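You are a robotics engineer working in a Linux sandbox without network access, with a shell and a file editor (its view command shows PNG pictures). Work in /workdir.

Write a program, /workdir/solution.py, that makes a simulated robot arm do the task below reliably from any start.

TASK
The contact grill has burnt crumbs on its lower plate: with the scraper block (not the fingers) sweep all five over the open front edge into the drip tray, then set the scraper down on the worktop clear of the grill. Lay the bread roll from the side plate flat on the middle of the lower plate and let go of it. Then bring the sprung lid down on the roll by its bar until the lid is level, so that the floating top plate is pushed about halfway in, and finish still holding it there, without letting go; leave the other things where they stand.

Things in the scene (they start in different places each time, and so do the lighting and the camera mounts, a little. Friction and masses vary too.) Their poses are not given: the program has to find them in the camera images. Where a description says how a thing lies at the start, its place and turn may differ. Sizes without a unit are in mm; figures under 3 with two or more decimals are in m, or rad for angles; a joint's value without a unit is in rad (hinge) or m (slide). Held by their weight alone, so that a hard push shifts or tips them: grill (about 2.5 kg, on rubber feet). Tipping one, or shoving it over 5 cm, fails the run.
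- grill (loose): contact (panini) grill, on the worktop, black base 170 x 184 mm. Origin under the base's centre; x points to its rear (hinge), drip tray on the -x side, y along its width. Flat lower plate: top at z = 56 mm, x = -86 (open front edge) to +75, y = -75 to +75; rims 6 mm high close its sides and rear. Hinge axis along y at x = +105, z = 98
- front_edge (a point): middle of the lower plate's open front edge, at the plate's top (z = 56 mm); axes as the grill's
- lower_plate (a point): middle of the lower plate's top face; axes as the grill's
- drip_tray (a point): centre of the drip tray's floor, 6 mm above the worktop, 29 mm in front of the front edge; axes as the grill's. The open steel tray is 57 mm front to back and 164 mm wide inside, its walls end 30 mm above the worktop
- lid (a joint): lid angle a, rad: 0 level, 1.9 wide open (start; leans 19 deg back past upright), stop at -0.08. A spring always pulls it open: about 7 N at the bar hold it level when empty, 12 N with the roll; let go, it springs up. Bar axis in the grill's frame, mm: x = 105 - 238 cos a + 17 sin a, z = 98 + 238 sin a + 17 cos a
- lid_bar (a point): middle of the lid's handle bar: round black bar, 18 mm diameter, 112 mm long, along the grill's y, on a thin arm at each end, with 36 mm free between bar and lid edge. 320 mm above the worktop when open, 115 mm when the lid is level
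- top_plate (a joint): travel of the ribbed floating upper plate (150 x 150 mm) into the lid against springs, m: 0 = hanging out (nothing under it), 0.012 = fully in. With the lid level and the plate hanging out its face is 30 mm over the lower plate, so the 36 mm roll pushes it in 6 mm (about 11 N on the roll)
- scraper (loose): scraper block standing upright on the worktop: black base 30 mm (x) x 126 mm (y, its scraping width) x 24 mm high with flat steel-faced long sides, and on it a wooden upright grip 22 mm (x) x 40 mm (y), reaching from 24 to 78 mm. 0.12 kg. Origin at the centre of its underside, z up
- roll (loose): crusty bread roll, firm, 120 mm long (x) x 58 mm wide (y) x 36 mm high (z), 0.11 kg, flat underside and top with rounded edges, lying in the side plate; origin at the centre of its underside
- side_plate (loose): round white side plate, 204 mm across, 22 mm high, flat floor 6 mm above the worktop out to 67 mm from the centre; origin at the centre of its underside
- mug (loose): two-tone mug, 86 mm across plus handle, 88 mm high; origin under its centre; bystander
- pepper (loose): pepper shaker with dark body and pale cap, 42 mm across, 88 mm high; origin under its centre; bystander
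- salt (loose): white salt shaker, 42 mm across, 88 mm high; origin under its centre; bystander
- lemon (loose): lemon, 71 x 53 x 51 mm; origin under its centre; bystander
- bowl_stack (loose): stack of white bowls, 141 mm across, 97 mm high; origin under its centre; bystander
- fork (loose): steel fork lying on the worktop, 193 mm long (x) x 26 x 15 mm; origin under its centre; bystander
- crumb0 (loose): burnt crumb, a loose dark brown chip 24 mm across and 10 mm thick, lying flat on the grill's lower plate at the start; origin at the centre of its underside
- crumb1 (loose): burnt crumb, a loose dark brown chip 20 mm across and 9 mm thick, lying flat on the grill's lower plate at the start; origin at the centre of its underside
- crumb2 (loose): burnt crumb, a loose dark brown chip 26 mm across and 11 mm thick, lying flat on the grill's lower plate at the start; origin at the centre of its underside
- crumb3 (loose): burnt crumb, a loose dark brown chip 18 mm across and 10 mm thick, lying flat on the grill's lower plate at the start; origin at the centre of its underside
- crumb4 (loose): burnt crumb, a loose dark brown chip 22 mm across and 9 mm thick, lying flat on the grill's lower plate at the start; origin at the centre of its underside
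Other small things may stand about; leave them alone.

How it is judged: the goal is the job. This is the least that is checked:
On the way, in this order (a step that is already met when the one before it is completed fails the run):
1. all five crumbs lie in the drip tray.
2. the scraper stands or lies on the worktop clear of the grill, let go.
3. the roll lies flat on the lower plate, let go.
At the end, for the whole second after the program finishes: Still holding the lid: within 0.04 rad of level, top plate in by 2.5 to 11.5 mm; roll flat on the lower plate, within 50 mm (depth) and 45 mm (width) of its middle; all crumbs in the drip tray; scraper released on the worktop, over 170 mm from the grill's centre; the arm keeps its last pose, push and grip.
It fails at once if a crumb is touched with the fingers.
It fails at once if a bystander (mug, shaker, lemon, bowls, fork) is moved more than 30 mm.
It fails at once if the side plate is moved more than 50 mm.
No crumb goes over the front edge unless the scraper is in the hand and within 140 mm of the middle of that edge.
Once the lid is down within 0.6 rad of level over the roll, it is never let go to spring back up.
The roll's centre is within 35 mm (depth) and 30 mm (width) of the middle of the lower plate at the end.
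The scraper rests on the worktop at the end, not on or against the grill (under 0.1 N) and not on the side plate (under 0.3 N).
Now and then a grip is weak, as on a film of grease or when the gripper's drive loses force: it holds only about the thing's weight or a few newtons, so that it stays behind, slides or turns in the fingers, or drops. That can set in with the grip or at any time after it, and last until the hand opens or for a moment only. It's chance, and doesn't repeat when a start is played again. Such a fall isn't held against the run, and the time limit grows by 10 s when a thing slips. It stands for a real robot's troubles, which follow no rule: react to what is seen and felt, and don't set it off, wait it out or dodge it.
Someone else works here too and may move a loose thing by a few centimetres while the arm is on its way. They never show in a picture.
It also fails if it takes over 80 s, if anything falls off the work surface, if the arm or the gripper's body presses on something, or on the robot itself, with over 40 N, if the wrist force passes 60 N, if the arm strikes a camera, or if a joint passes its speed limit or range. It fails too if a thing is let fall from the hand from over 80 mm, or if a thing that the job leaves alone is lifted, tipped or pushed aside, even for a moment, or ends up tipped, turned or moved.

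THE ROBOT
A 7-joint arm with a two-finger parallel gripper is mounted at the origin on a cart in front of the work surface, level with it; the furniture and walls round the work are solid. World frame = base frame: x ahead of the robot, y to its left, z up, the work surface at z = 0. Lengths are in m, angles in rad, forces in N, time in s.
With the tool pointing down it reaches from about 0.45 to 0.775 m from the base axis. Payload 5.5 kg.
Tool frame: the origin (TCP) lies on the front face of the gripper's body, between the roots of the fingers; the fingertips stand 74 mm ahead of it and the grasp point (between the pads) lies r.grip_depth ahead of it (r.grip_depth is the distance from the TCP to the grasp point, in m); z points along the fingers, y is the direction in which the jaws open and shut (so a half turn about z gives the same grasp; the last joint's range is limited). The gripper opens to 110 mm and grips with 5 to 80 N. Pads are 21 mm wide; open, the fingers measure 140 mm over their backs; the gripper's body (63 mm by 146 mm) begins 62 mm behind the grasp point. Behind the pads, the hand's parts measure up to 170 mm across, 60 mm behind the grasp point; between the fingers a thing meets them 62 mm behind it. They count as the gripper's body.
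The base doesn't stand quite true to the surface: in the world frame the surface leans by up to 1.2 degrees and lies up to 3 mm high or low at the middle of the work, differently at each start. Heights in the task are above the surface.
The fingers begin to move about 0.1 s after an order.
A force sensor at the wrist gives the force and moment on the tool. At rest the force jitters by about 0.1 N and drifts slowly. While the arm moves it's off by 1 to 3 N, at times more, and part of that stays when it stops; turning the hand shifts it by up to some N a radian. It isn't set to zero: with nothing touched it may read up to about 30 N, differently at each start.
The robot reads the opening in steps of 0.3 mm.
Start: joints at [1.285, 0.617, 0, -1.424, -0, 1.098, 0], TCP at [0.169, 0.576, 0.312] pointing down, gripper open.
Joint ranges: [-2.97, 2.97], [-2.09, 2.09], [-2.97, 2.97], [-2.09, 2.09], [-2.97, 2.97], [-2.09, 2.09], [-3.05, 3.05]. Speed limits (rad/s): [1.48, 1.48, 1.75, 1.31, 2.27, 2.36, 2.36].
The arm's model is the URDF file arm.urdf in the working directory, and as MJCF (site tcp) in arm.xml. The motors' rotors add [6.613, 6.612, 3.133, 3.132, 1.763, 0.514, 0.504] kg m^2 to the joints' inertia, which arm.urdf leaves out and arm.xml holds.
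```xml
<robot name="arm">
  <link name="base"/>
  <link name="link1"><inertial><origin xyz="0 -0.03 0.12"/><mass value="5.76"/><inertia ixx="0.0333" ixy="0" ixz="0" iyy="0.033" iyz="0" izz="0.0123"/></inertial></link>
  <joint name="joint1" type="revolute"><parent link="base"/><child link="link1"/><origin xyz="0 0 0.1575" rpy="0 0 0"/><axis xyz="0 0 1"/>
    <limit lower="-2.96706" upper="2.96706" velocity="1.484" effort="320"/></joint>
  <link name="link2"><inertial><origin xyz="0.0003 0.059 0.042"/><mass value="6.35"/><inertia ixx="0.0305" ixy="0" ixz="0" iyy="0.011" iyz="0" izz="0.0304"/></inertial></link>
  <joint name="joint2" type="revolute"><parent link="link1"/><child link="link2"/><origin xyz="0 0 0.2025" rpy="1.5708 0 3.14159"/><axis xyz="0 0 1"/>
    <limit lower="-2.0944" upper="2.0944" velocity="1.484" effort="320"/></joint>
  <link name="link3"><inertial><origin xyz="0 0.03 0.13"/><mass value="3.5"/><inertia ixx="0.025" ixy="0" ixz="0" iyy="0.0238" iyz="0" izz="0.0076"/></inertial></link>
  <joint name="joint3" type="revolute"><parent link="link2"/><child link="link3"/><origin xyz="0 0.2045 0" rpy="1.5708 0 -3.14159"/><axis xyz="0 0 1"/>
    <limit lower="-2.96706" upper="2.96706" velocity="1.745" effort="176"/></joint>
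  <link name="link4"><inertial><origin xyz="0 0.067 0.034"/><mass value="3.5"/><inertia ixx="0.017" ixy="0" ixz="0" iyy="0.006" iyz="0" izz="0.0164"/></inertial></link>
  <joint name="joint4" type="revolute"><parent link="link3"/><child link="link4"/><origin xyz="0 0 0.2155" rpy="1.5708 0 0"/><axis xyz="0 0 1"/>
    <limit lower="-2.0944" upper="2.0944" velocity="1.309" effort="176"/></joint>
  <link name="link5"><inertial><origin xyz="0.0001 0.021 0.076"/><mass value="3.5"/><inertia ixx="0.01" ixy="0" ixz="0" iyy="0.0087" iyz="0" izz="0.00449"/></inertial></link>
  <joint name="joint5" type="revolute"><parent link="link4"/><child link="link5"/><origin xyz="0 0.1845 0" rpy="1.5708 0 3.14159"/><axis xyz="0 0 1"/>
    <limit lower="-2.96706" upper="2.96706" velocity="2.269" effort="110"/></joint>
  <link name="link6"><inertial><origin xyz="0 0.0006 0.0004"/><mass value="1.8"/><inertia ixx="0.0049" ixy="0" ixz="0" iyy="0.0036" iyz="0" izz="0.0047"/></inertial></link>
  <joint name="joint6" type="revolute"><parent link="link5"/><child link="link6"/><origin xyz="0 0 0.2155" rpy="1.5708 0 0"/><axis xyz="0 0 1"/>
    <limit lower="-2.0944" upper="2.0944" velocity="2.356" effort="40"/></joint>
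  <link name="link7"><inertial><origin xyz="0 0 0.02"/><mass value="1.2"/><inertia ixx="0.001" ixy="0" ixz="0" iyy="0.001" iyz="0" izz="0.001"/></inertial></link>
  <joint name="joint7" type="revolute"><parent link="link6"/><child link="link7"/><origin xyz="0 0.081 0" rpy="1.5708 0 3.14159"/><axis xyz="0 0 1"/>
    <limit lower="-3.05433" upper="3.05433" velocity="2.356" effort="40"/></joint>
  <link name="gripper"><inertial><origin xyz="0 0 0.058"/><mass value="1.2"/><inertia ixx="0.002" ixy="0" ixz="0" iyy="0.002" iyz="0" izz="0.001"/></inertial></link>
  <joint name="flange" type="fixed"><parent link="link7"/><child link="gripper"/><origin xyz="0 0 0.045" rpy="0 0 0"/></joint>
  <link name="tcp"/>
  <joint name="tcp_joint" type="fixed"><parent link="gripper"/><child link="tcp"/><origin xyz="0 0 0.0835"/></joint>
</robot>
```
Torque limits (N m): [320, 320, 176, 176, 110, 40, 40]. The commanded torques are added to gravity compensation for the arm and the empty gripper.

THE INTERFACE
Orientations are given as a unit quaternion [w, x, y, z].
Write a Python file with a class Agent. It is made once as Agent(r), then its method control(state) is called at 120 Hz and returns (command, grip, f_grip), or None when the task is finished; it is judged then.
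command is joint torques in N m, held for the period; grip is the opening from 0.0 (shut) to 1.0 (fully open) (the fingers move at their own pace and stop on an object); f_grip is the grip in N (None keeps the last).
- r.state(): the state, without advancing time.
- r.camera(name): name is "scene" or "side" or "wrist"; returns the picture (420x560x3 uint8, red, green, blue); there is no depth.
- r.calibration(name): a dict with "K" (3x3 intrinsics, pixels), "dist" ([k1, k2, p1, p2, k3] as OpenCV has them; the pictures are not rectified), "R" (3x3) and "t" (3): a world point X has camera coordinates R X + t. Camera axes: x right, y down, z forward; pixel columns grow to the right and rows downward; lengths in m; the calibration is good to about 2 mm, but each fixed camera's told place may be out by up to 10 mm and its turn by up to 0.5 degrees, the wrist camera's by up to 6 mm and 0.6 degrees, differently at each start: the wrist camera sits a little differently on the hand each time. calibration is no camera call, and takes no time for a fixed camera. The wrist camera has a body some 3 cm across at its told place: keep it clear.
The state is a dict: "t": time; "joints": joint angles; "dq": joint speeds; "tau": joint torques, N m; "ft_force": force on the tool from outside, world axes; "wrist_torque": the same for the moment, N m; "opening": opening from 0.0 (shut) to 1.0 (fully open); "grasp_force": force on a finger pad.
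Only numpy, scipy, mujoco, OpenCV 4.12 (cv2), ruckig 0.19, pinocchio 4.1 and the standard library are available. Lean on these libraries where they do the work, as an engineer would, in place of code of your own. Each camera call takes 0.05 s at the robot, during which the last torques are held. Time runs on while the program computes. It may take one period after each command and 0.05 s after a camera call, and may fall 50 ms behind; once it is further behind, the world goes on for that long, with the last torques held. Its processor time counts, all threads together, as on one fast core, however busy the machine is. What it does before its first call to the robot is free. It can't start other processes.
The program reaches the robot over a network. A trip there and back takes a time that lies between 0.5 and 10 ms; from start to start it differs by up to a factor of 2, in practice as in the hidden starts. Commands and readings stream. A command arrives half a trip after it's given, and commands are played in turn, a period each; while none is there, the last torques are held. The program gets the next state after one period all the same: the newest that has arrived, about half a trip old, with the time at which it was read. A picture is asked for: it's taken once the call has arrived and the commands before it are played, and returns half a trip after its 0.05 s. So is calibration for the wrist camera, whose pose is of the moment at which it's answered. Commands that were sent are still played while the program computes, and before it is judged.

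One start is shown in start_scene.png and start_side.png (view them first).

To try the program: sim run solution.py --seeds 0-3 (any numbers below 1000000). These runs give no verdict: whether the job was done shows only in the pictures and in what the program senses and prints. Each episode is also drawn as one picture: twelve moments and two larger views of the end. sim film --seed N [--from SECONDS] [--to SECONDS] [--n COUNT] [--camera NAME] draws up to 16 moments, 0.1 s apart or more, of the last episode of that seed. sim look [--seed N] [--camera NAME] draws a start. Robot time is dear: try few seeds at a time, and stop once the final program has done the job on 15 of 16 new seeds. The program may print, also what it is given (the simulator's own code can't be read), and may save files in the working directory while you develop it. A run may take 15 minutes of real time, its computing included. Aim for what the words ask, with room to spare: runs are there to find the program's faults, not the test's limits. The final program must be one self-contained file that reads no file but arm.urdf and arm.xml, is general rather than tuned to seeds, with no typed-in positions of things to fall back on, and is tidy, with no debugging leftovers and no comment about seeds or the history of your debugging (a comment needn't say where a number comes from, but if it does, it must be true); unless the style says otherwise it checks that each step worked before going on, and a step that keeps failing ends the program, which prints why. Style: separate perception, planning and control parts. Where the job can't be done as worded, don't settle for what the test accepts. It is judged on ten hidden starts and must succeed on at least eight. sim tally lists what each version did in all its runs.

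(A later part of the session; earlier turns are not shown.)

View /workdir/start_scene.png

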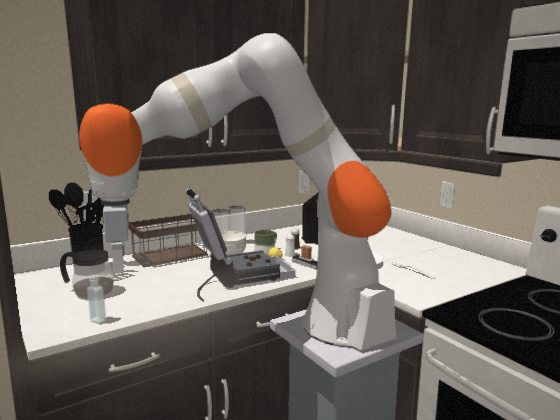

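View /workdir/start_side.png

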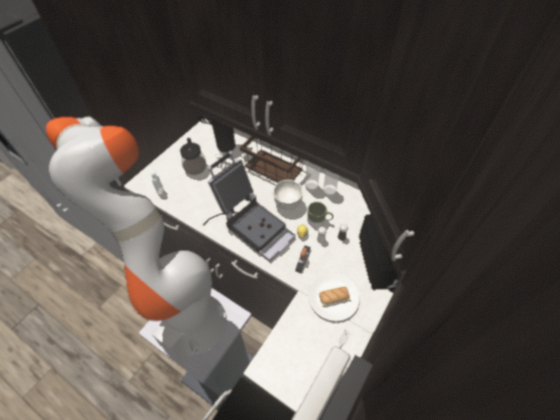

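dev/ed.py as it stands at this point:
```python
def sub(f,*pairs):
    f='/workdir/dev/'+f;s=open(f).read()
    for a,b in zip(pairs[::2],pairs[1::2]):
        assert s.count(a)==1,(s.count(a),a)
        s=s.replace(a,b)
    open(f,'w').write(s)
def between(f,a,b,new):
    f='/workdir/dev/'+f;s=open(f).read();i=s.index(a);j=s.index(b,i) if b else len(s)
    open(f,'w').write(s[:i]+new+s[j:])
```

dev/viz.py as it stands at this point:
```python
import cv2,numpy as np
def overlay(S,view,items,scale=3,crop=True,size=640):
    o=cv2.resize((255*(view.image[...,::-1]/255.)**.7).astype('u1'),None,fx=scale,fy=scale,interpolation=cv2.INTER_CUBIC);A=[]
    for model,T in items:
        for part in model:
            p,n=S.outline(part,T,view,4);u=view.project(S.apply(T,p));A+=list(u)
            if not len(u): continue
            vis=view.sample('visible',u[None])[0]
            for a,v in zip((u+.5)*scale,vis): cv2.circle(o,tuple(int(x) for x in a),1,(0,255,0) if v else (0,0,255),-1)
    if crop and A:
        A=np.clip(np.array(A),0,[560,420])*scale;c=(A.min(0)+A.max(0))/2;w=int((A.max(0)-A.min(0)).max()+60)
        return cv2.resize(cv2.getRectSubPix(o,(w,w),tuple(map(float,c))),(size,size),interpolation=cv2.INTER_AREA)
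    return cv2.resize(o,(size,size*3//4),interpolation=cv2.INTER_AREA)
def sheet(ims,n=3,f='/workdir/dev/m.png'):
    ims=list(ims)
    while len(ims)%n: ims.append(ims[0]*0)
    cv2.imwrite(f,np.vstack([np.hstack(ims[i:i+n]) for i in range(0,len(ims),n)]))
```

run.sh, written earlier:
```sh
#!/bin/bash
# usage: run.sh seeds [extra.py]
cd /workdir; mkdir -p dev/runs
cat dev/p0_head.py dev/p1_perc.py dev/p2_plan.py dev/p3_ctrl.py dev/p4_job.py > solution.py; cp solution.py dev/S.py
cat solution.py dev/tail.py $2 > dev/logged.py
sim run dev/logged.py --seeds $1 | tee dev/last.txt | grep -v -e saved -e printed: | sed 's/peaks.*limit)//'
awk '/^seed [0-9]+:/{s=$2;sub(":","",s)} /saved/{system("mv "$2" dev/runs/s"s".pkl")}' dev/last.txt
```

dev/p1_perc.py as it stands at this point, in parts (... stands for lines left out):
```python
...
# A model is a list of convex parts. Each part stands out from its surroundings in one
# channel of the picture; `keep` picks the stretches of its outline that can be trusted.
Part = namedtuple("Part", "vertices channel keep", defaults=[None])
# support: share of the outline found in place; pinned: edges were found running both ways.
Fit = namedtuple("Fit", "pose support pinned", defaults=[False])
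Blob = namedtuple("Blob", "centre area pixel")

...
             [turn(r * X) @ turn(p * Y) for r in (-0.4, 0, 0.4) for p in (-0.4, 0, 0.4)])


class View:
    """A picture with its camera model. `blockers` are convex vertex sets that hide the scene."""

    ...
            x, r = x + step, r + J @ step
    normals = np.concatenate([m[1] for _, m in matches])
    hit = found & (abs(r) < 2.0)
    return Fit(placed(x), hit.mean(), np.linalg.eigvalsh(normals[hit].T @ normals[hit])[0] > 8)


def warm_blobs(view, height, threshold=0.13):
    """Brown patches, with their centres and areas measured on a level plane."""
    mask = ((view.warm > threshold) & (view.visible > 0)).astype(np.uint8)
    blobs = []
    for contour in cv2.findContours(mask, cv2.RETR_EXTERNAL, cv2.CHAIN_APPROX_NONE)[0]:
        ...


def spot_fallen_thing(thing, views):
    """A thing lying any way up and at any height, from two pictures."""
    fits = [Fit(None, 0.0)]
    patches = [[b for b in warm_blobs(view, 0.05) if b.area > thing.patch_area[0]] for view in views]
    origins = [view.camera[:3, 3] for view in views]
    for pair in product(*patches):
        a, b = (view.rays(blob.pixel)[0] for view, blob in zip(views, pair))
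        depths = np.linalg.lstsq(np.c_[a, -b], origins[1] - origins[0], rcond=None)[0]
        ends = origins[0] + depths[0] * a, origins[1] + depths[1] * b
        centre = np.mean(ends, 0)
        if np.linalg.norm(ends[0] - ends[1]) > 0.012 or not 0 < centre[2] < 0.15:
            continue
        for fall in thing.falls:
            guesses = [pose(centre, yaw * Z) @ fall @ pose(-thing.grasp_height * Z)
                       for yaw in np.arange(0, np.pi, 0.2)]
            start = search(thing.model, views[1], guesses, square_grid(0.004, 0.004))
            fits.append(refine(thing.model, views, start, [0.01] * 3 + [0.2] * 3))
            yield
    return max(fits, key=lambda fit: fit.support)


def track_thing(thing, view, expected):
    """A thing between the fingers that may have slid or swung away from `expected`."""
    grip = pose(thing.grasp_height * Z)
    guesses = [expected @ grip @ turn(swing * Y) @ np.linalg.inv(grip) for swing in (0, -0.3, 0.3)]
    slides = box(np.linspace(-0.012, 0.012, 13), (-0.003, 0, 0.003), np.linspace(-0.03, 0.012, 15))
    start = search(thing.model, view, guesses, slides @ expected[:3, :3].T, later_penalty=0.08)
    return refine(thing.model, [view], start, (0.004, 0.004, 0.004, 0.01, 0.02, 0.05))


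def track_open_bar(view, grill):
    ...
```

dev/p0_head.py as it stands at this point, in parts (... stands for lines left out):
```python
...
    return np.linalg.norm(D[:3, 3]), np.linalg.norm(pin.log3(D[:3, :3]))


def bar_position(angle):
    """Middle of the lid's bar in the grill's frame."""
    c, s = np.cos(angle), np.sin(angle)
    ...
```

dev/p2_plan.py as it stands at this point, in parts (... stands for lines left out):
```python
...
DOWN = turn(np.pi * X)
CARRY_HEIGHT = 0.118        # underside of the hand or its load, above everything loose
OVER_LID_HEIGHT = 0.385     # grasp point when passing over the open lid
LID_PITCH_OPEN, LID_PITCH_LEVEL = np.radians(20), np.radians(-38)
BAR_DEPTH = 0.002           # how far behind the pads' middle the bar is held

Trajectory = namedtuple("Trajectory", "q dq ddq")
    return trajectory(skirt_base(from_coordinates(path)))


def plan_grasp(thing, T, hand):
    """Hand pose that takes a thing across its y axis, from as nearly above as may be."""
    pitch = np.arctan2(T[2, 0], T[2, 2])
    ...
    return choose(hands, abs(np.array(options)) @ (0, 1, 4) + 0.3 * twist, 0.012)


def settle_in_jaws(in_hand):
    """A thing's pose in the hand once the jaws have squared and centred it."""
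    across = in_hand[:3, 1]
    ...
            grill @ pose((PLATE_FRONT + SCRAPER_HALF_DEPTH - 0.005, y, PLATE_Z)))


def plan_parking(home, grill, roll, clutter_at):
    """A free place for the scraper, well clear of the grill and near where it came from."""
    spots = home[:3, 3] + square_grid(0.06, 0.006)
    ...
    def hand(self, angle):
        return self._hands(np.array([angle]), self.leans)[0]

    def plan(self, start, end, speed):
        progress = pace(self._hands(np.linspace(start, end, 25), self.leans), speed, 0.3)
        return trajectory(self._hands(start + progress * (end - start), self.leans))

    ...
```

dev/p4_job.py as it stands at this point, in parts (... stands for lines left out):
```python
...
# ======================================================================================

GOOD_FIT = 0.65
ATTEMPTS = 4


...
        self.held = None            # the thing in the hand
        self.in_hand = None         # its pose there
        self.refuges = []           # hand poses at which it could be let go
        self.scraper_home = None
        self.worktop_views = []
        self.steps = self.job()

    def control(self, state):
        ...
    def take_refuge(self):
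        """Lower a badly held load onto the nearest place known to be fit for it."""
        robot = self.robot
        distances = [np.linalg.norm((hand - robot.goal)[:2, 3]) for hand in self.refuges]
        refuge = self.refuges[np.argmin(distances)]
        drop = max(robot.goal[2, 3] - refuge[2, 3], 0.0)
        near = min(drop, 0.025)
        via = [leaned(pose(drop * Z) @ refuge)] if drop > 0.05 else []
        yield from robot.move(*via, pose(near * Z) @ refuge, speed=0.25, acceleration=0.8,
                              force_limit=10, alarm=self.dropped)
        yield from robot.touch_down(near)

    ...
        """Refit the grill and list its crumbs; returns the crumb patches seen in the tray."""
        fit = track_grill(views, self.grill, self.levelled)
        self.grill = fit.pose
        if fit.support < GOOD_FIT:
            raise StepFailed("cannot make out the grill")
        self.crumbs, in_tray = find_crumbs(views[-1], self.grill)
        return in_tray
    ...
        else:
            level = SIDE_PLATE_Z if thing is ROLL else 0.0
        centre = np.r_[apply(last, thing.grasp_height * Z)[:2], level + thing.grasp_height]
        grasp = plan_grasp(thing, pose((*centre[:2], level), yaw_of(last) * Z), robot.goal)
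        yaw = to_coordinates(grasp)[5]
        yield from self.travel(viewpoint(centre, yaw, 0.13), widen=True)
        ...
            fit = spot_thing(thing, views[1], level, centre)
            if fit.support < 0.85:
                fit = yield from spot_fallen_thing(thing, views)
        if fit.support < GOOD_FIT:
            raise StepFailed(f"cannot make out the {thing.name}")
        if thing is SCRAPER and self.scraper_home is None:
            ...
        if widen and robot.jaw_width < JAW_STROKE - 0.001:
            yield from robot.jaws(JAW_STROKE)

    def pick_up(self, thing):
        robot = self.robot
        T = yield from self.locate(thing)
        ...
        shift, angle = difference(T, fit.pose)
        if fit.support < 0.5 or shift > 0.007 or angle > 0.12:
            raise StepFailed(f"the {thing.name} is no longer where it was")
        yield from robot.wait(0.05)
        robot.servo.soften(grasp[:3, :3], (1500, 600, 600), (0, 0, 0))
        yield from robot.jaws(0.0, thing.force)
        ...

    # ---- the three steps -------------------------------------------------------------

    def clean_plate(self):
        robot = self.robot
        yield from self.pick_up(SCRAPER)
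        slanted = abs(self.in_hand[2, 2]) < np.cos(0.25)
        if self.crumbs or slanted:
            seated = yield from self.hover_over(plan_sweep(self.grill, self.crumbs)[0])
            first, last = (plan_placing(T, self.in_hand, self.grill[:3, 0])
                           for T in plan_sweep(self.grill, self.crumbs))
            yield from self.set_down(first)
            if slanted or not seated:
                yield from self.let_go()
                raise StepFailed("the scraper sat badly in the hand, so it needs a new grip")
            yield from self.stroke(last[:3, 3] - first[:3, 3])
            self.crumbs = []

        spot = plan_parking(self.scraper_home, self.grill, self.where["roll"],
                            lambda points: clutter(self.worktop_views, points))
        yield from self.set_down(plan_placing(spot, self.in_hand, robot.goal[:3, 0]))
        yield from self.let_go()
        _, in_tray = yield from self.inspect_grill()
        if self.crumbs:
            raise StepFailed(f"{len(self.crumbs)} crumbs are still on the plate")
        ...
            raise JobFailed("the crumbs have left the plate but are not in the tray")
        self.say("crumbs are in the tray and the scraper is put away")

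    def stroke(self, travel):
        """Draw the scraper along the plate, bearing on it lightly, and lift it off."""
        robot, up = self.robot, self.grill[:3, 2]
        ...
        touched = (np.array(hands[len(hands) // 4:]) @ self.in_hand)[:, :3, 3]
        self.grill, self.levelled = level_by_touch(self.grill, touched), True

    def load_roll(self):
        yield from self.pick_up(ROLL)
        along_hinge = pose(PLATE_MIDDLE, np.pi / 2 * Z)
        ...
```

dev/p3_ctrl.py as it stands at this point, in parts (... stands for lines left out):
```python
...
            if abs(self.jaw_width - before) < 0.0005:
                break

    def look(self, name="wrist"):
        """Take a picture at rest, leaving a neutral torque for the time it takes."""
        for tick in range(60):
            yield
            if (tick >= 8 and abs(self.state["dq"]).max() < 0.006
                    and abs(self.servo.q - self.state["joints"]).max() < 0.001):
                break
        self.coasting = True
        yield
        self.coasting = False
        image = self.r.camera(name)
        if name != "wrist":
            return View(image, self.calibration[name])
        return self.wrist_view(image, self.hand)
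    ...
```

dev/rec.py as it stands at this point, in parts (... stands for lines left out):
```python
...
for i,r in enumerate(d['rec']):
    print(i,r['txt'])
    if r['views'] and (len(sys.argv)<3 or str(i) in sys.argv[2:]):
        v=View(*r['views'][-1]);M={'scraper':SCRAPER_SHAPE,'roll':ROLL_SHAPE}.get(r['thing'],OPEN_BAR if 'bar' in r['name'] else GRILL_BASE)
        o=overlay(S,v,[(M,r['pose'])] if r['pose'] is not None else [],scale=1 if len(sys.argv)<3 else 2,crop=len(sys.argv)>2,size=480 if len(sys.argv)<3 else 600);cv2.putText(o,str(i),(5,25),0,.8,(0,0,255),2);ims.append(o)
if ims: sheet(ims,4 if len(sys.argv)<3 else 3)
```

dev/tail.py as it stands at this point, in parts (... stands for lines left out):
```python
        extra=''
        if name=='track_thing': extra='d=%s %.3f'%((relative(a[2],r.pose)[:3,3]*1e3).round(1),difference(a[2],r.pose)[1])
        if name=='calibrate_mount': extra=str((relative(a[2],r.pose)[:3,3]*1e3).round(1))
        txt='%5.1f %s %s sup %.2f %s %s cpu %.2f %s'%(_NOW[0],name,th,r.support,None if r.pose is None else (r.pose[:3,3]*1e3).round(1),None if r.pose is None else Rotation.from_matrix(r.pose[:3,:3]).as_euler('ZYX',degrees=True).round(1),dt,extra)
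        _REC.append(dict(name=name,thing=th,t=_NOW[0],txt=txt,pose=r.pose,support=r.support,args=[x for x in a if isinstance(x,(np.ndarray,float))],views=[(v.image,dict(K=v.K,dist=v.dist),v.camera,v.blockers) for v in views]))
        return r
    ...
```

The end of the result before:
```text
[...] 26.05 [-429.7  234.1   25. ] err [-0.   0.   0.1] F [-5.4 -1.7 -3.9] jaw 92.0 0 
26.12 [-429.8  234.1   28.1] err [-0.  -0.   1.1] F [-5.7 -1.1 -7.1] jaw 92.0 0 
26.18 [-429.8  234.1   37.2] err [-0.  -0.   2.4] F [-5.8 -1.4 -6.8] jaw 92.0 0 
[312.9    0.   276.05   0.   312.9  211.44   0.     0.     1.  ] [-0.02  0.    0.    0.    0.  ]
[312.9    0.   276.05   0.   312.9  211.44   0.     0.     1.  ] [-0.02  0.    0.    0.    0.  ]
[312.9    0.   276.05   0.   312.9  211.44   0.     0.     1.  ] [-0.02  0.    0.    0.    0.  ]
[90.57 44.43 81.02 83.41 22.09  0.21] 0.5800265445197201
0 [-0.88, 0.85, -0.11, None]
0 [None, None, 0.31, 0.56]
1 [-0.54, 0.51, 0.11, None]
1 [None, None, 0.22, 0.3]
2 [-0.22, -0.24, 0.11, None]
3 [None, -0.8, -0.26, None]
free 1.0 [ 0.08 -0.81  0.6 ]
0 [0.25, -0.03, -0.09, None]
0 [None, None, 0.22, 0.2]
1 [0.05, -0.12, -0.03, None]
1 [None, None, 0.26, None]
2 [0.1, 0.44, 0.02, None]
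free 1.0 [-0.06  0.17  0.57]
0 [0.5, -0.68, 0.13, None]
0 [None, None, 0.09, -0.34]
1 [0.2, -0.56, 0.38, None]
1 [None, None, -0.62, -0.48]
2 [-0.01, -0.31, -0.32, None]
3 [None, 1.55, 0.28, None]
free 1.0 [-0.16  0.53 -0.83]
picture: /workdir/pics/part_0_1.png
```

```bash
cd /workdir; cat > dev/h.py <<'E'
import pickle,sys;sys.path.insert(0,'dev')
from S import *
from scipy.optimize import minimize
np.set_printoptions(precision=2,suppress=True,linewidth=200)
sets=[]
for s,ii,g,j in((0,(12,13,14,15),11,17),(2,(24,25,26,27),11,29)):
    d=pickle.load(open(f'dev/runs/struth{s}.pkl','rb'));R=d['rec'];m=R[3]['pose'];G=pose(.0026*Z)@R[g]['pose']
    def V(i):
        a=list(R[i]['views'][0]);a[2]=a[2]@np.linalg.inv(m)@pose((0,0,-.0025))@m;return View(*a)
    h=[l for l in d['log'] if l['held']=='roll'][-1]['hand'];depth=relative(G,h)[2,3]-PLATE_Z;print('depth',depth)
    hz=lambda i:min(d['log'],key=lambda l:abs(l['t']-R[i]['t']))['hand'][2,3]
    for i,k in zip(ii,(ii[1],ii[1],ii[2],ii[3])):
        T=R[i]['pose'].copy();T[2,3]=hz(k)-depth;sets.append((V(i),T))
    sets.append((V(j),G@pose(PLATE_MIDDLE,np.pi/2*Z)))
def model(x):
    x=x/1000;return [Part(rounded_box(x[0],x[1],x[2],.036,x[3]),'warm')]
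def cost(x,v=0):
    M=model(x);c=0
    for w,T in sets:
        f=refine(M,[w],T,(.01,.01,1e-5,.003,.003,.1),reaches=(8,3));P,n,e,ok=match_edges(M[0],f.pose,w,3);r=((e-w.project(apply(f.pose,P)))*n).sum(1);c+=np.mean(np.log1p(r*r))
        if v:g=refine(M,[w],f.pose,(.02,.02,.01,.008,.008,.1));print('free',g.support,relative(f.pose,g.pose)[:3,3]*1e3)
    return c
x0=np.array([59,29,8,14.])
r=minimize(cost,x0,method='Nelder-Mead',options=dict(maxfev=250,initial_simplex=x0+np.r_[np.zeros((1,4)),-np.eye(4)]));print(r.x,r.fun);cost(r.x,1)
E
python dev/h.py; python dev/rec.py topple 10 11 12 15 16 17 >/dev/null
```

View /workdir/dev/m.png

```text
depth 0.013168937258229187
depth 0.014259614824262447
[58.89 28.56  7.54 14.86] 2.4792230347901794
free 1.0 [-0.15  0.03 -0.67]
free 1.0 [ 0.01 -0.01  0.26]
free 1.0 [ 0.01 -0.1   0.39]
free 1.0 [ 0.08 -0.27  1.48]
free 1.0 [-0.18 -0.87 -1.76]
free 1.0 [-0.39  0.19 -1.63]
free 1.0 [ 0.02 -0.    0.12]
free 1.0 [ 0.   -0.01 -0.06]
free 1.0 [ 0.11 -0.31  1.34]
free 1.0 [-0.31 -1.46 -3.36]
```

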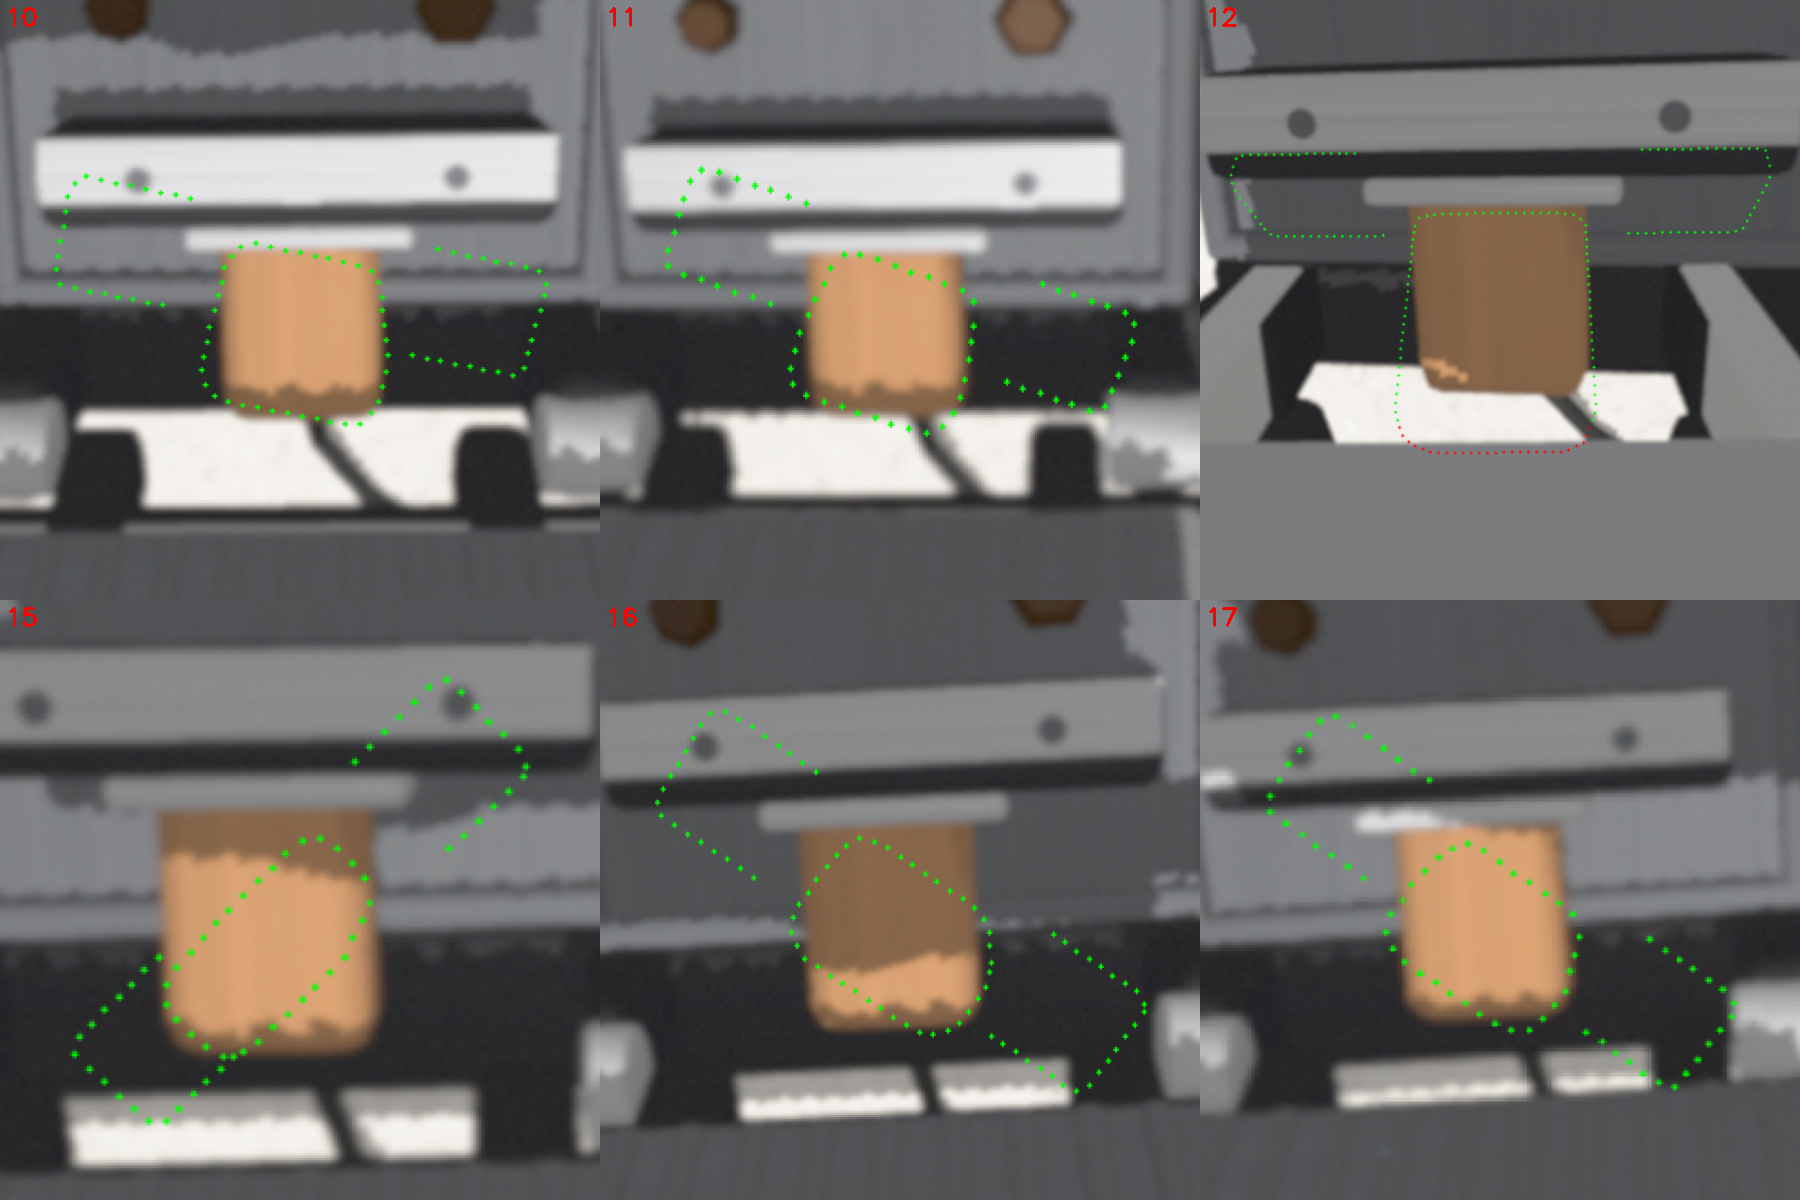

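```bash
cd /workdir/dev; python - <<'E'
from ed import *
between('p1_perc.py','PADS =','class View','''def rimmed_plate():
    return np.vstack([box((PLATE_FRONT,), (-0.081, 0.081), (PLATE_Z,)),
                      box((-0.070, 0.0833), (-0.081, 0.081), (PLATE_Z + 0.006,))])


PADS = [Part(box((-0.0105, 0.0105), (side * 0.055, side * 0.058), (-0.015, 0.010)), "dark")
        for side in (-1, 1)]
GRILL_BASE = [
    Part(np.vstack([box((-0.085, 0.085), (-0.0906, 0.0906), (0.022, 0.0444)), rimmed_plate()]),
         "dark", lambda p: (abs(p[:, 0]) < 0.065) | ((p[:, 0] < 0) & (abs(p[:, 1]) < 0.065))),
    Part(rimmed_plate(), "light", lambda p: abs(p[:, 1]) < 0.065)]
OPEN_LID = [Part(apply(OPEN_LID_FRAME, box((-0.193, -0.025), (-0.086, 0.086), (-0.005, 0.015))),
                 "dark", lambda p: p[:, 2] > 0.14)]
OPEN_BAR = [Part(bar_vertices(), "dark", lambda p: abs(p[:, 1]) < 0.045)]
SCRAPER_GRIP = Part(rounded_box(0.011, 0.020, 0.0305, 0.078, 0.0065), "warm")
STANDING_SCRAPER = [SCRAPER_GRIP, Part(rounded_box(0.0144, 0.063, 0.016, 0.024, 0.003), "dark",
                                       lambda p: abs(p[:, 1]) > 0.032)]
LYING_SCRAPER = [SCRAPER_GRIP, Part(box((-0.0145,), (-0.062, 0.062), (0.017, 0.024)), "dark")]
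FLAT_ROLL = [Part(rounded_box(0.0589, 0.0286, 0.0075, 0.036, 0.015), "warm")]

# A thing to carry: its model, the area its brown patch may show, the height of its grasp
# point, its width between the jaws, the jaws' width on approach, the grip force, and the
# (turn, model) pairs in which it may come to rest after a fall.
Thing = namedtuple("Thing", "name model patch_area grasp_height width approach_width force falls")
LEANS = (0, -0.4, 0.4)
SCRAPER = Thing("scraper", STANDING_SCRAPER, (3e-4, 40e-4), 0.052, 0.040, 0.092, 50.0,
                [(turn(a * X) @ turn(b * Y), STANDING_SCRAPER if b < 0.8 else LYING_SCRAPER)
                 for a in LEANS for b in (0, 0.45, 1.15, 1.6)])
ROLL = Thing("roll", FLAT_ROLL, (25e-4, 130e-4), 0.021, 0.058, 0.088, 30.0,
             [(turn(a * X) @ turn(b * Y), FLAT_ROLL) for a in LEANS for b in (0, 0.4)])


''')
sub('p0_head.py',"def bar_position","OPEN_LID_FRAME = pose((0.105, 0, 0.098), LID_OPEN * Y)      # in the grill's frame\n\n\ndef bar_position")
between('p1_perc.py','''    """A thing lying any way up''','def track_thing','''    """A thing lying any way up and at any height, from two pictures.

    This is a generator, so that the long search can be spread over control periods.
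    """
    best_merit, best = 0.0, Fit(None, 0.0)
    patches = [[b for b in warm_blobs(view, 0.05, least_light=0.45) if b.area > 5e-4]
               for view in views]
    origins = [view.camera[:3, 3] for view in views]
    for pair in product(*patches):
        a, b = (view.rays(blob.pixel)[0] for view, blob in zip(views, pair))
        depths = np.linalg.lstsq(np.c_[a, -b], origins[1] - origins[0], rcond=None)[0]
        ends = origins[0] + depths[0] * a, origins[1] + depths[1] * b
        centre = np.mean(ends, 0)
        if (np.linalg.norm(ends[0] - ends[1]) > 0.008 or not -0.01 < centre[2] < 0.15
                or not thing.patch_area[0] < pair[0].area < thing.patch_area[1]):
            continue
        for fall, model in thing.falls:
            guesses = [pose(centre, yaw * Z) @ fall @ pose(-thing.grasp_height * Z)
                       for yaw in np.arange(0, 2 * np.pi, 0.1)]
            start = search(model, views[1], guesses, square_grid(0.004, 0.002), gap=2, spacing=4)
            yield
            fit = refine(model, views, start, [0.01] * 3 + [0.15] * 3, reaches=(5, 4, 3, 2))
            if fit.support - fit.error > best_merit:
                best_merit, best = fit.support - fit.error, fit
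    return best


''')
sub('p1_perc.py',"def warm_blobs(view, height, threshold=0.13):","def warm_blobs(view, height, threshold=0.13, least_light=0.0):",
"mask = ((view.warm > threshold) & (view.visible > 0)).astype(np.uint8)","mask = view.visible * ((view.warm > threshold) & (view.light > least_light))",
'''# support: share of the outline found in place; pinned: edges were found running both ways.
Fit = namedtuple("Fit", "pose support pinned", defaults=[False])''','''# support: share of the outline found in place; error: how loosely, from 0 to 1;
# pinned: whether edges were found running both ways.
Fit = namedtuple("Fit", "pose support error pinned", defaults=[1.0, False])''',
"    return Fit(placed(x), hit.mean(), np.linalg.eigvalsh(normals[hit].T @ normals[hit])[0] > 8)","    return Fit(placed(x), hit.mean(), np.where(hit, abs(r) / 2, 1).mean(),\n               np.linalg.eigvalsh(normals[hit].T @ normals[hit])[0] > 8)")

between('p2_plan.py','def plan_grasp','def settle_in_jaws','''def lid_clearance(hands, grill):
    """Gap between the open lid and a few spheres that enclose wrist, gripper and camera."""
    spheres = np.array([(0, 0, -HAND_LENGTH, 0.085), (0, 0, -0.17, 0.055), (0, -0.055, -0.09, 0.04),
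                        (0, 0.055, -0.09, 0.04), (-0.07, -0.01, -0.125, 0.025)])
    local = relative(grill @ OPEN_LID_FRAME, hands)
    centres = spheres[:, :3] @ local[:, :3, :3].transpose(0, 2, 1) + local[:, None, :3, 3]
    outside = centres - np.clip(centres, (-0.25, -0.095, -0.014), (0.0, 0.095, 0.035))
    return (np.linalg.norm(outside, axis=-1) - spheres[:, 3]).min(1)


def plan_grasp(thing, T, hand, grill):
    """Hand pose that takes a thing across its y axis, from as nearly above as may be."""
    pitch = np.arctan2(T[2, 0], T[2, 2])
    slant = np.clip(pitch, -MOST_SLANT, MOST_SLANT)
    upright = T @ pose(thing.grasp_height * Z, slant * Y)
    if abs(pitch) > 0.8:
        upright = pose(0.009 * Z) @ upright
    swings = [*np.radians((-8, -4, 0, 4, 8)), (pitch - slant) / 2, pitch - slant]
    options = list(product((0, np.pi), swings, np.radians(range(-6, 7))))
    hands = np.array([upright @ turn(b * Y) @ turn(a * X) @ turn(flip * Z) @ DOWN
                      for flip, b, a in options])
    twist = abs(inverse_kinematics(hands)[:, 6] - inverse_kinematics(hand[None])[0, 6])
    costs = (abs(np.array(options)) @ (0, 1, 4) + 0.3 * twist
             + 200 * np.maximum(0.008 - lid_clearance(hands, grill), 0))
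    return choose(hands, costs, 0.012)


''')
sub('p2_plan.py',"np.radians(-38)","np.radians(-42)","BAR_DEPTH = 0.002  ","MOST_SLANT = np.radians(62)     # of the hand, when it stands a fallen scraper up\nBAR_DEPTH = 0.002  ",
"def plan_parking",'''def plan_standing_up(grill, in_hand):
    """Hand pose, slanting away from the lid, that leaves the scraper upright behind the crumbs.

    Where the hand cannot slant that far, the scraper is left on its rear edge to rock upright.
    """
    spot = plan_sweep(grill, [])[0]
    excess = max(np.arccos(min(abs(in_hand[2, 2]), 1.0)) - MOST_SLANT, 0.0)
    spot = spot @ pose((SCRAPER_HALF_DEPTH - 0.004) * X, excess * Y) @ pose(-SCRAPER_HALF_DEPTH * X)
    return plan_placing(spot, in_hand, grill[:3, 0])


def parked_well(T, grill, roll):
    """Whether the scraper rests on the worktop, away from the grill and the side plate."""
    corners = apply(T, box((-SCRAPER_HALF_DEPTH, SCRAPER_HALF_DEPTH),
                           np.linspace(-SCRAPER_HALF_WIDTH, SCRAPER_HALF_WIDTH, 5), (0, 0.078)))
    return (apply(np.linalg.inv(grill), corners)[:, 0].max() < TRAY_FRONT - 0.012
            and np.linalg.norm((T - grill)[:2, 3]) > 0.185 and T[2, 3] < 0.025
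            and abs(T[2, 1]) < 0.08
            and np.linalg.norm((corners - roll[:3, 3])[:, :2], axis=1).min() > SIDE_PLATE_RADIUS + 0.02)


def plan_parking''')

sub('p4_job.py',"ATTEMPTS = 4","ATTEMPTS = 5","        self.scraper_home = None\n","        self.scraper_home = None\n        self.scraper_parked = False\n",
"        distances = [np","        robot.grip_force = 80.0\n        distances = [np","force_limit=10, alarm=self.dropped","force_limit=14, alarm=self.dropped")
between('p4_job.py',"        grasp = plan_grasp(thing, pose((*centre","        if fit.support < GOOD_FIT:\n            raise StepFailed(f\"cannot make",'''        x, y, z = apply(np.linalg.inv(self.grill), centre)
        if x > TRAY_FRONT:
            centre, yaw = apply(self.grill, (min(x, 0.03), y, z)), yaw_of(self.grill)
        else:
            upright = pose((*centre[:2], level), yaw_of(last) * Z)
            yaw = to_coordinates(plan_grasp(thing, upright, robot.goal, self.grill))[5]
        yield from self.travel(viewpoint(centre, yaw, 0.13), widen=True)
        view = yield from robot.look()
        fit = spot_thing(thing, view, level, centre)
        if fit.support < 0.9:
            views = []
            for side in (-1, 1):
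                target = centre + self.grill[:3, :3] @ (-0.02, side * 0.045, 0)
                yield from robot.move(viewpoint(target, yaw, 0.18))
                views.append((yield from robot.look()))
            fit = spot_thing(thing, views[1], level, centre)
            if fit.support < 0.9 or fit.error > 0.25:
                fit = yield from robot.think(spot_fallen_thing(thing, views))
''')
between('p4_job.py',"    def pick_up","        yield from robot.wait(0.05)",'''    def confirm(self, thing, T):
        """A closer look at a thing that should still be at `T`."""
        fit = track_thing(thing, (yield from self.robot.look()), T)
        shift, angle = difference(T, fit.pose)
        if fit.support < 0.6 or shift > 0.012 or angle > 0.15:
            raise StepFailed(f"the {thing.name} is no longer where it was")
        return fit.pose

    def pick_up(self, thing, T):
        robot = self.robot
        grasp = plan_grasp(thing, T, robot.goal, self.grill)
        robot.jaw_order = thing.approach_width
        above = leaned(pose(0.05 * Z) @ grasp, limit=0.2, wanted_slack=0.012)
        via = [raised(grasp, robot.goal[2, 3])] if difference(grasp, robot.goal)[1] > 0.5 or (
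            np.linalg.norm((grasp - robot.goal)[:2, 3]) > 0.05) else []
        yield from robot.move(*via, above, speed=0.25, force_limit=12)
        T = yield from self.confirm(thing, T)
        grasp = plan_grasp(thing, T, grasp, self.grill)
        yield from robot.move(grasp, speed=0.08, force_limit=9)
        T = yield from self.confirm(thing, T)
''')
between('p4_job.py',"    def clean_plate","        _, in_tray = yield",'''    def clean_plate(self):
        if self.crumbs or not self.scraper_parked:
            self.scraper_parked = False
            T = yield from self.locate(SCRAPER)
            if self.crumbs or not parked_well(T, self.grill, self.where["roll"]):
                yield from self.pick_up(SCRAPER, T)
                if abs(self.in_hand[2, 2]) < np.cos(0.25):
                    yield from self.set_down(plan_standing_up(self.grill, self.in_hand))
                    yield from self.let_go()
                    yield from self.pick_up(SCRAPER, (yield from self.locate(SCRAPER)))
                if self.crumbs:
                    yield from self.sweep()
                yield from self.park_scraper()
            self.scraper_parked = True
''')
sub('p4_job.py',"    def stroke(self",'''    def sweep(self):
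        if not (yield from self.hover_over(plan_sweep(self.grill, self.crumbs)[0])):
            raise StepFailed("the scraper shifted in the fingers on the way")
        first, last = plan_sweep(self.grill, self.crumbs)
        yield from self.set_down(plan_placing(first, self.in_hand, self.grill[:3, 0]))
        yield from self.stroke((last - first)[:3, 3])
        self.crumbs = []

    def park_scraper(self):
        spot = plan_parking(self.scraper_home, self.grill, self.where["roll"],
                            lambda points: clutter(self.worktop_views, points))
        yield from self.set_down(plan_placing(spot, self.in_hand, self.robot.goal[:3, 0]))
        yield from self.let_go()
        yield from self.confirm(SCRAPER, spot)

    def stroke(self''')
between('p4_job.py',"    def load_roll",None,'''    def off_middle(self, roll):
        return np.linalg.norm(relative(self.grill, roll)[:3, 3] - PLATE_MIDDLE)

    def load_roll(self):
        T = yield from self.locate(ROLL)
        if self.off_middle(T) > ROLL_TOLERANCE:
            yield from self.pick_up(ROLL, T)
            along_hinge = pose(PLATE_MIDDLE, np.pi / 2 * Z)
            if not (yield from self.hover_over(self.grill @ along_hinge)):
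                raise StepFailed("the roll shifted in the fingers on the way")
            yield from self.set_down(plan_placing(self.grill @ along_hinge, self.in_hand,
                                                  self.grill[:3, 1]))
            yield from self.let_go()
        view, _ = yield from self.inspect_grill()
        middle = apply(self.grill, PLATE_MIDDLE)
        fit = spot_thing(ROLL, view, middle[2], middle)
        if fit.support < GOOD_FIT:
            raise StepFailed("the roll does not lie flat on the plate")
        self.where["roll"] = fit.pose
        if self.off_middle(fit.pose) > ROLL_TOLERANCE + 0.004:
            raise StepFailed("the roll is not on the middle of the plate")
        self.say(f"the roll lies {1000 * self.off_middle(fit.pose):.0f} mm from the plate's middle")

    def close_lid(self):
        robot = self.robot
        arc = LidArc(self.grill)
        yield from self.take_bar(arc)
        rest = robot.force

        def lid_angle():
            return arc.angle(robot.hand, robot.jaw_width)

        def trouble():
            robot.servo.soften(arc.axes(lid_angle()), (2500, 1000, 2500), (0, 0, 1))
            if np.linalg.norm(robot.force - rest) > 38:
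                return "the lid resists too much"
            if robot.grip_is_weak or not 0.008 < robot.jaw_width < 2 * BAR_RADIUS + 0.003:
                return "the grip on the bar went weak"
            return None

        for _ in range(2 * ATTEMPTS):
            ordered = arc.angle(robot.goal, 0.0)
            try:
                yield from robot.follow(arc.plan(ordered, ordered - lid_angle()), trouble)
                yield from robot.wait(0.6)
                if reason := trouble():
                    raise StepFailed(reason)
            except StepFailed as reason:
                if robot.jaw_width < 0.008:
                    yield from self.back_off()
                    raise StepFailed("the bar slipped out of the fingers")
                self.say(f"{reason}; gripping again")
                yield from robot.regrip()
                continue
            push = (robot.force - rest) @ arc.axes(0.0)[:, 2]
            if abs(lid_angle()) < 0.008 and push > 6:
                self.say(f"holding the lid {lid_angle():+.3f} rad from level with {push:.0f} N")
                return
        raise JobFailed("cannot hold the lid level")

    def take_bar(self, arc):
        robot = self.robot
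        angle = LID_OPEN - 0.015
        grasp = arc.hand(angle)
        in_front = leaned(self.grill @ pose((0.06, 0, OVER_LID_HEIGHT), 1.0 * Z) @ DOWN)
        robot.jaw_order = 0.07
        yield from robot.move(in_front, leaned(grasp @ pose((0, -0.025, -0.065))), blend=0.05)
        fit = track_open_bar((yield from robot.look()), self.grill)
        if fit.support < 0.4 or difference(self.grill, fit.pose)[0] > 0.012:
            yield from robot.move(in_front)
            yield from self.inspect_grill()
            raise StepFailed("the lid's bar is not where it should be")
        try:
            yield from robot.move(grasp @ pose(-0.035 * Z), grasp, speed=0.12, force_limit=9)
            robot.servo.soften(arc.axes(angle), (1500, 1000, 1000), (0, 0, 0))
            yield from robot.jaws(0.0, 30.0)
            if abs(robot.jaw_width - 2 * BAR_RADIUS) > 0.004:
                raise StepFailed("the fingers did not close on the bar")
        except StepFailed:
            yield from self.back_off()
            raise

    def back_off(self):
        robot = self.robot
        robot.stiffen()
        yield from robot.jaws(0.05)
        yield from robot.move(leaned(robot.goal @ pose(-0.07 * Z)), speed=0.15)
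''')
sub('p4_job.py',"ATTEMPTS = 5\n","ATTEMPTS = 5\nROLL_TOLERANCE = 0.012\n")
sub('p2_plan.py',"def plan(self, start, end, speed):","def plan(self, start, end):","self.leans), speed, 0.3)","self.leans), 0.13, 0.2)")
sub('p3_ctrl.py',"    def look(self",'''    def regrip(self):
        """Ease the fingers apart and close them again, without moving the hand."""
        self.jaw_order = min(self.jaw_width + 0.012, JAW_STROKE)
        yield from self.wait(0.2)
        yield from self.jaws(0.0)

    def think(self, computation):
        """Run a long computation, given as a generator, between spells of servoing."""
        while True:
            yield from self.coast()
            try:
                next(computation)
            except StopIteration as done:
                return done.value
            yield from self.wait(2 * DT)

    def coast(self):
        """Send a neutral torque, fit to be held while the program is busy."""
        self.coasting = True
        yield
        self.coasting = False

    def look(self''','''at rest, leaving a neutral torque for the time it takes."""''','''once the arm is at rest."""''','''                break
        self.coasting = True
        yield
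        self.coasting = False
''','''                break
        yield from self.coast()
''')
sub('p1_perc.py','''    start = search(thing.model, view, guesses, slides @ expected[:3, :3].T, later_penalty=0.08)
    return refine(thing.model,''','''    model = LYING_SCRAPER if thing is SCRAPER and expected[2, 2] < 0.7 else thing.model
    start = search(model, view, guesses, slides @ expected[:3, :3].T, later_penalty=0.08)
    return refine(model,''')
sub('rec.py',"SCRAPER_SHAPE,'roll':ROLL_SHAPE","STANDING_SCRAPER if r['pose'] is None or r['pose'][2,2]>.7 else LYING_SCRAPER,'roll':FLAT_ROLL")
sub('tail.py',"sup %.2f %s %s cpu","sup %.2f/%.2f %s %s cpu","r.support,None if r.pose is None else (r","r.support,r.error,None if r.pose is None else (r","np.set_printoptions",'''_sf=spot_fallen_thing
def fallen(thing,views,r): return r
_wrap('fallen')
def spot_fallen_thing(thing,views): return fallen(thing,views,(yield from _sf(thing,views)))
np.set_printoptions''')
E
cd ..; cat dev/p[0-4]_*.py > dev/S.py; cat > dev/h.py <<'E'
import pickle,sys,time;sys.path.insert(0,'dev')
import S;from S import *;from viz import *
R=pickle.load(open('dev/runs/stopple.pkl','rb'))['rec'];ims=[]
for ii in((10,11),(14,15),(16,17)):
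    vs=[View(*R[i]['views'][0]) for i in ii];g=spot_fallen_thing(SCRAPER,vs);t=time.time();n=0
    try:
        while 1: next(g);n+=1
    except StopIteration as e: f=e.value
    print(n,time.time()-t,f[1:],f.pose[:3,3],Rotation.from_matrix(f.pose[:3,:3]).as_euler('ZXY',degrees=True))
E
python dev/h.py; dev/run.sh 1-4
```

```text
12 0.8163571357727051 (np.float64(0.8966789667896679), np.float64(0.4425127730517911), np.True_) [0.50281024 0.18655919 0.06152975] [78.77836533  2.26736098 71.29210658]
12 0.9370009899139404 (np.float64(0.9888268156424581), np.float64(0.2698575413163134), np.True_) [0.50152532 0.18111007 0.06475036] [75.68944246 -2.90844355 77.44696997]
12 0.9079339504241943 (np.float64(0.9898305084745763), np.float64(0.2462160426009732), np.True_) [0.50236718 0.18197175 0.06123204] [75.73623701 -3.3227673  73.33013235]
seed 1: ran (72.23 s, 0.5 s of it while the program computed)
  : {'wrist_N': 6.99, 'joint_speed': 0.65}
    [  4.6 s] found the grill, with 5 crumbs
    [ 19.1 s] crumbs are in the tray and the scraper is put away
    [ 23.8 s] load_roll: the roll slipped out of the fingers
    [ 23.8 s] the roll slipped out of the fingers
    [ 31.2 s] the grill has been moved
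    [ 35.5 s] load_roll: the roll is not on the middle of the plate
    [ 43.1 s] the grill has been moved
    [ 47.2 s] load_roll: the roll is not on the middle of the plate
    [ 54.7 s] the grill has been moved
    [ 58.8 s] load_roll: the roll is not on the middle of the plate
    [ 66.4 s] the grill has been moved
    [ 70.5 s] load_roll: the roll is not on the middle of the plate
    [ 70.5 s] giving up: load_roll failed 5 times
seed 2: ran (46.43 s, 0.31 s of it while the program computed)
  : {'wrist_N': 17.29, 'joint_speed': 0.65}; upsets: ['scraper was moved 19 mm at 4.9 s']
    [  4.4 s] found the grill, with 5 crumbs
    [  8.3 s] clean_plate: the grip on the scraper went weak
    [ 25.8 s] crumbs are in the tray and the scraper is put away
    [ 36.9 s] the roll lies 3 mm from the plate's middle
    [ 44.9 s] holding the lid -0.002 rad from level with 17 N
seed 3: ran (71.24 s, 0.5 s of it while the program computed)
  : {'wrist_N': 11.07, 'joint_speed': 0.65}; upsets: ['scraper was moved 25 mm at 4.4 s']
    [  4.0 s] found the grill, with 5 crumbs
    [ 19.2 s] crumbs are in the tray and the scraper is put away
    [ 26.4 s] the grill has been moved
    [ 30.5 s] load_roll: the roll is not on the middle of the plate
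    [ 36.1 s] the grill has been moved
    [ 40.2 s] load_roll: the roll is not on the middle of the plate
    [ 45.8 s] the grill has been moved
    [ 49.9 s] load_roll: the roll is not on the middle of the plate
    [ 55.5 s] the grill has been moved
    [ 59.7 s] load_roll: the roll is not on the middle of the plate
    [ 65.3 s] the grill has been moved
    [ 69.5 s] load_roll: the roll is not on the middle of the plate
    [ 69.5 s] giving up: load_roll failed 5 times
seed 4: ran (74.29 s, 0.46 s of it while the program computed)
  : {'wrist_N': 4.99, 'joint_speed': 0.65}
    [  4.0 s] found the grill, with 5 crumbs
    [ 20.2 s] crumbs are in the tray and the scraper is put away
    [ 27.3 s] the grill has been moved
    [ 31.8 s] load_roll: the roll is not on the middle of the plate
    [ 37.4 s] the grill has been moved
    [ 42.0 s] load_roll: the roll is not on the middle of the plate
    [ 47.6 s] the grill has been moved
    [ 52.2 s] load_roll: the roll is not on the middle of the plate
    [ 57.8 s] the grill has been moved
    [ 62.4 s] load_roll: the roll is not on the middle of the plate
    [ 68.0 s] the grill has been moved
    [ 72.5 s] load_roll: the roll is not on the middle of the plate
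    [ 72.6 s] giving up: load_roll failed 5 times
seed 1 drawn, picture: /workdir/pics/film_13_1.png
seed 2 drawn, picture: /workdir/pics/film_13_2.png
seed 3 drawn, picture: /workdir/pics/film_13_3.png
seed 4 drawn, picture: /workdir/pics/film_13_4.png
4 run
```

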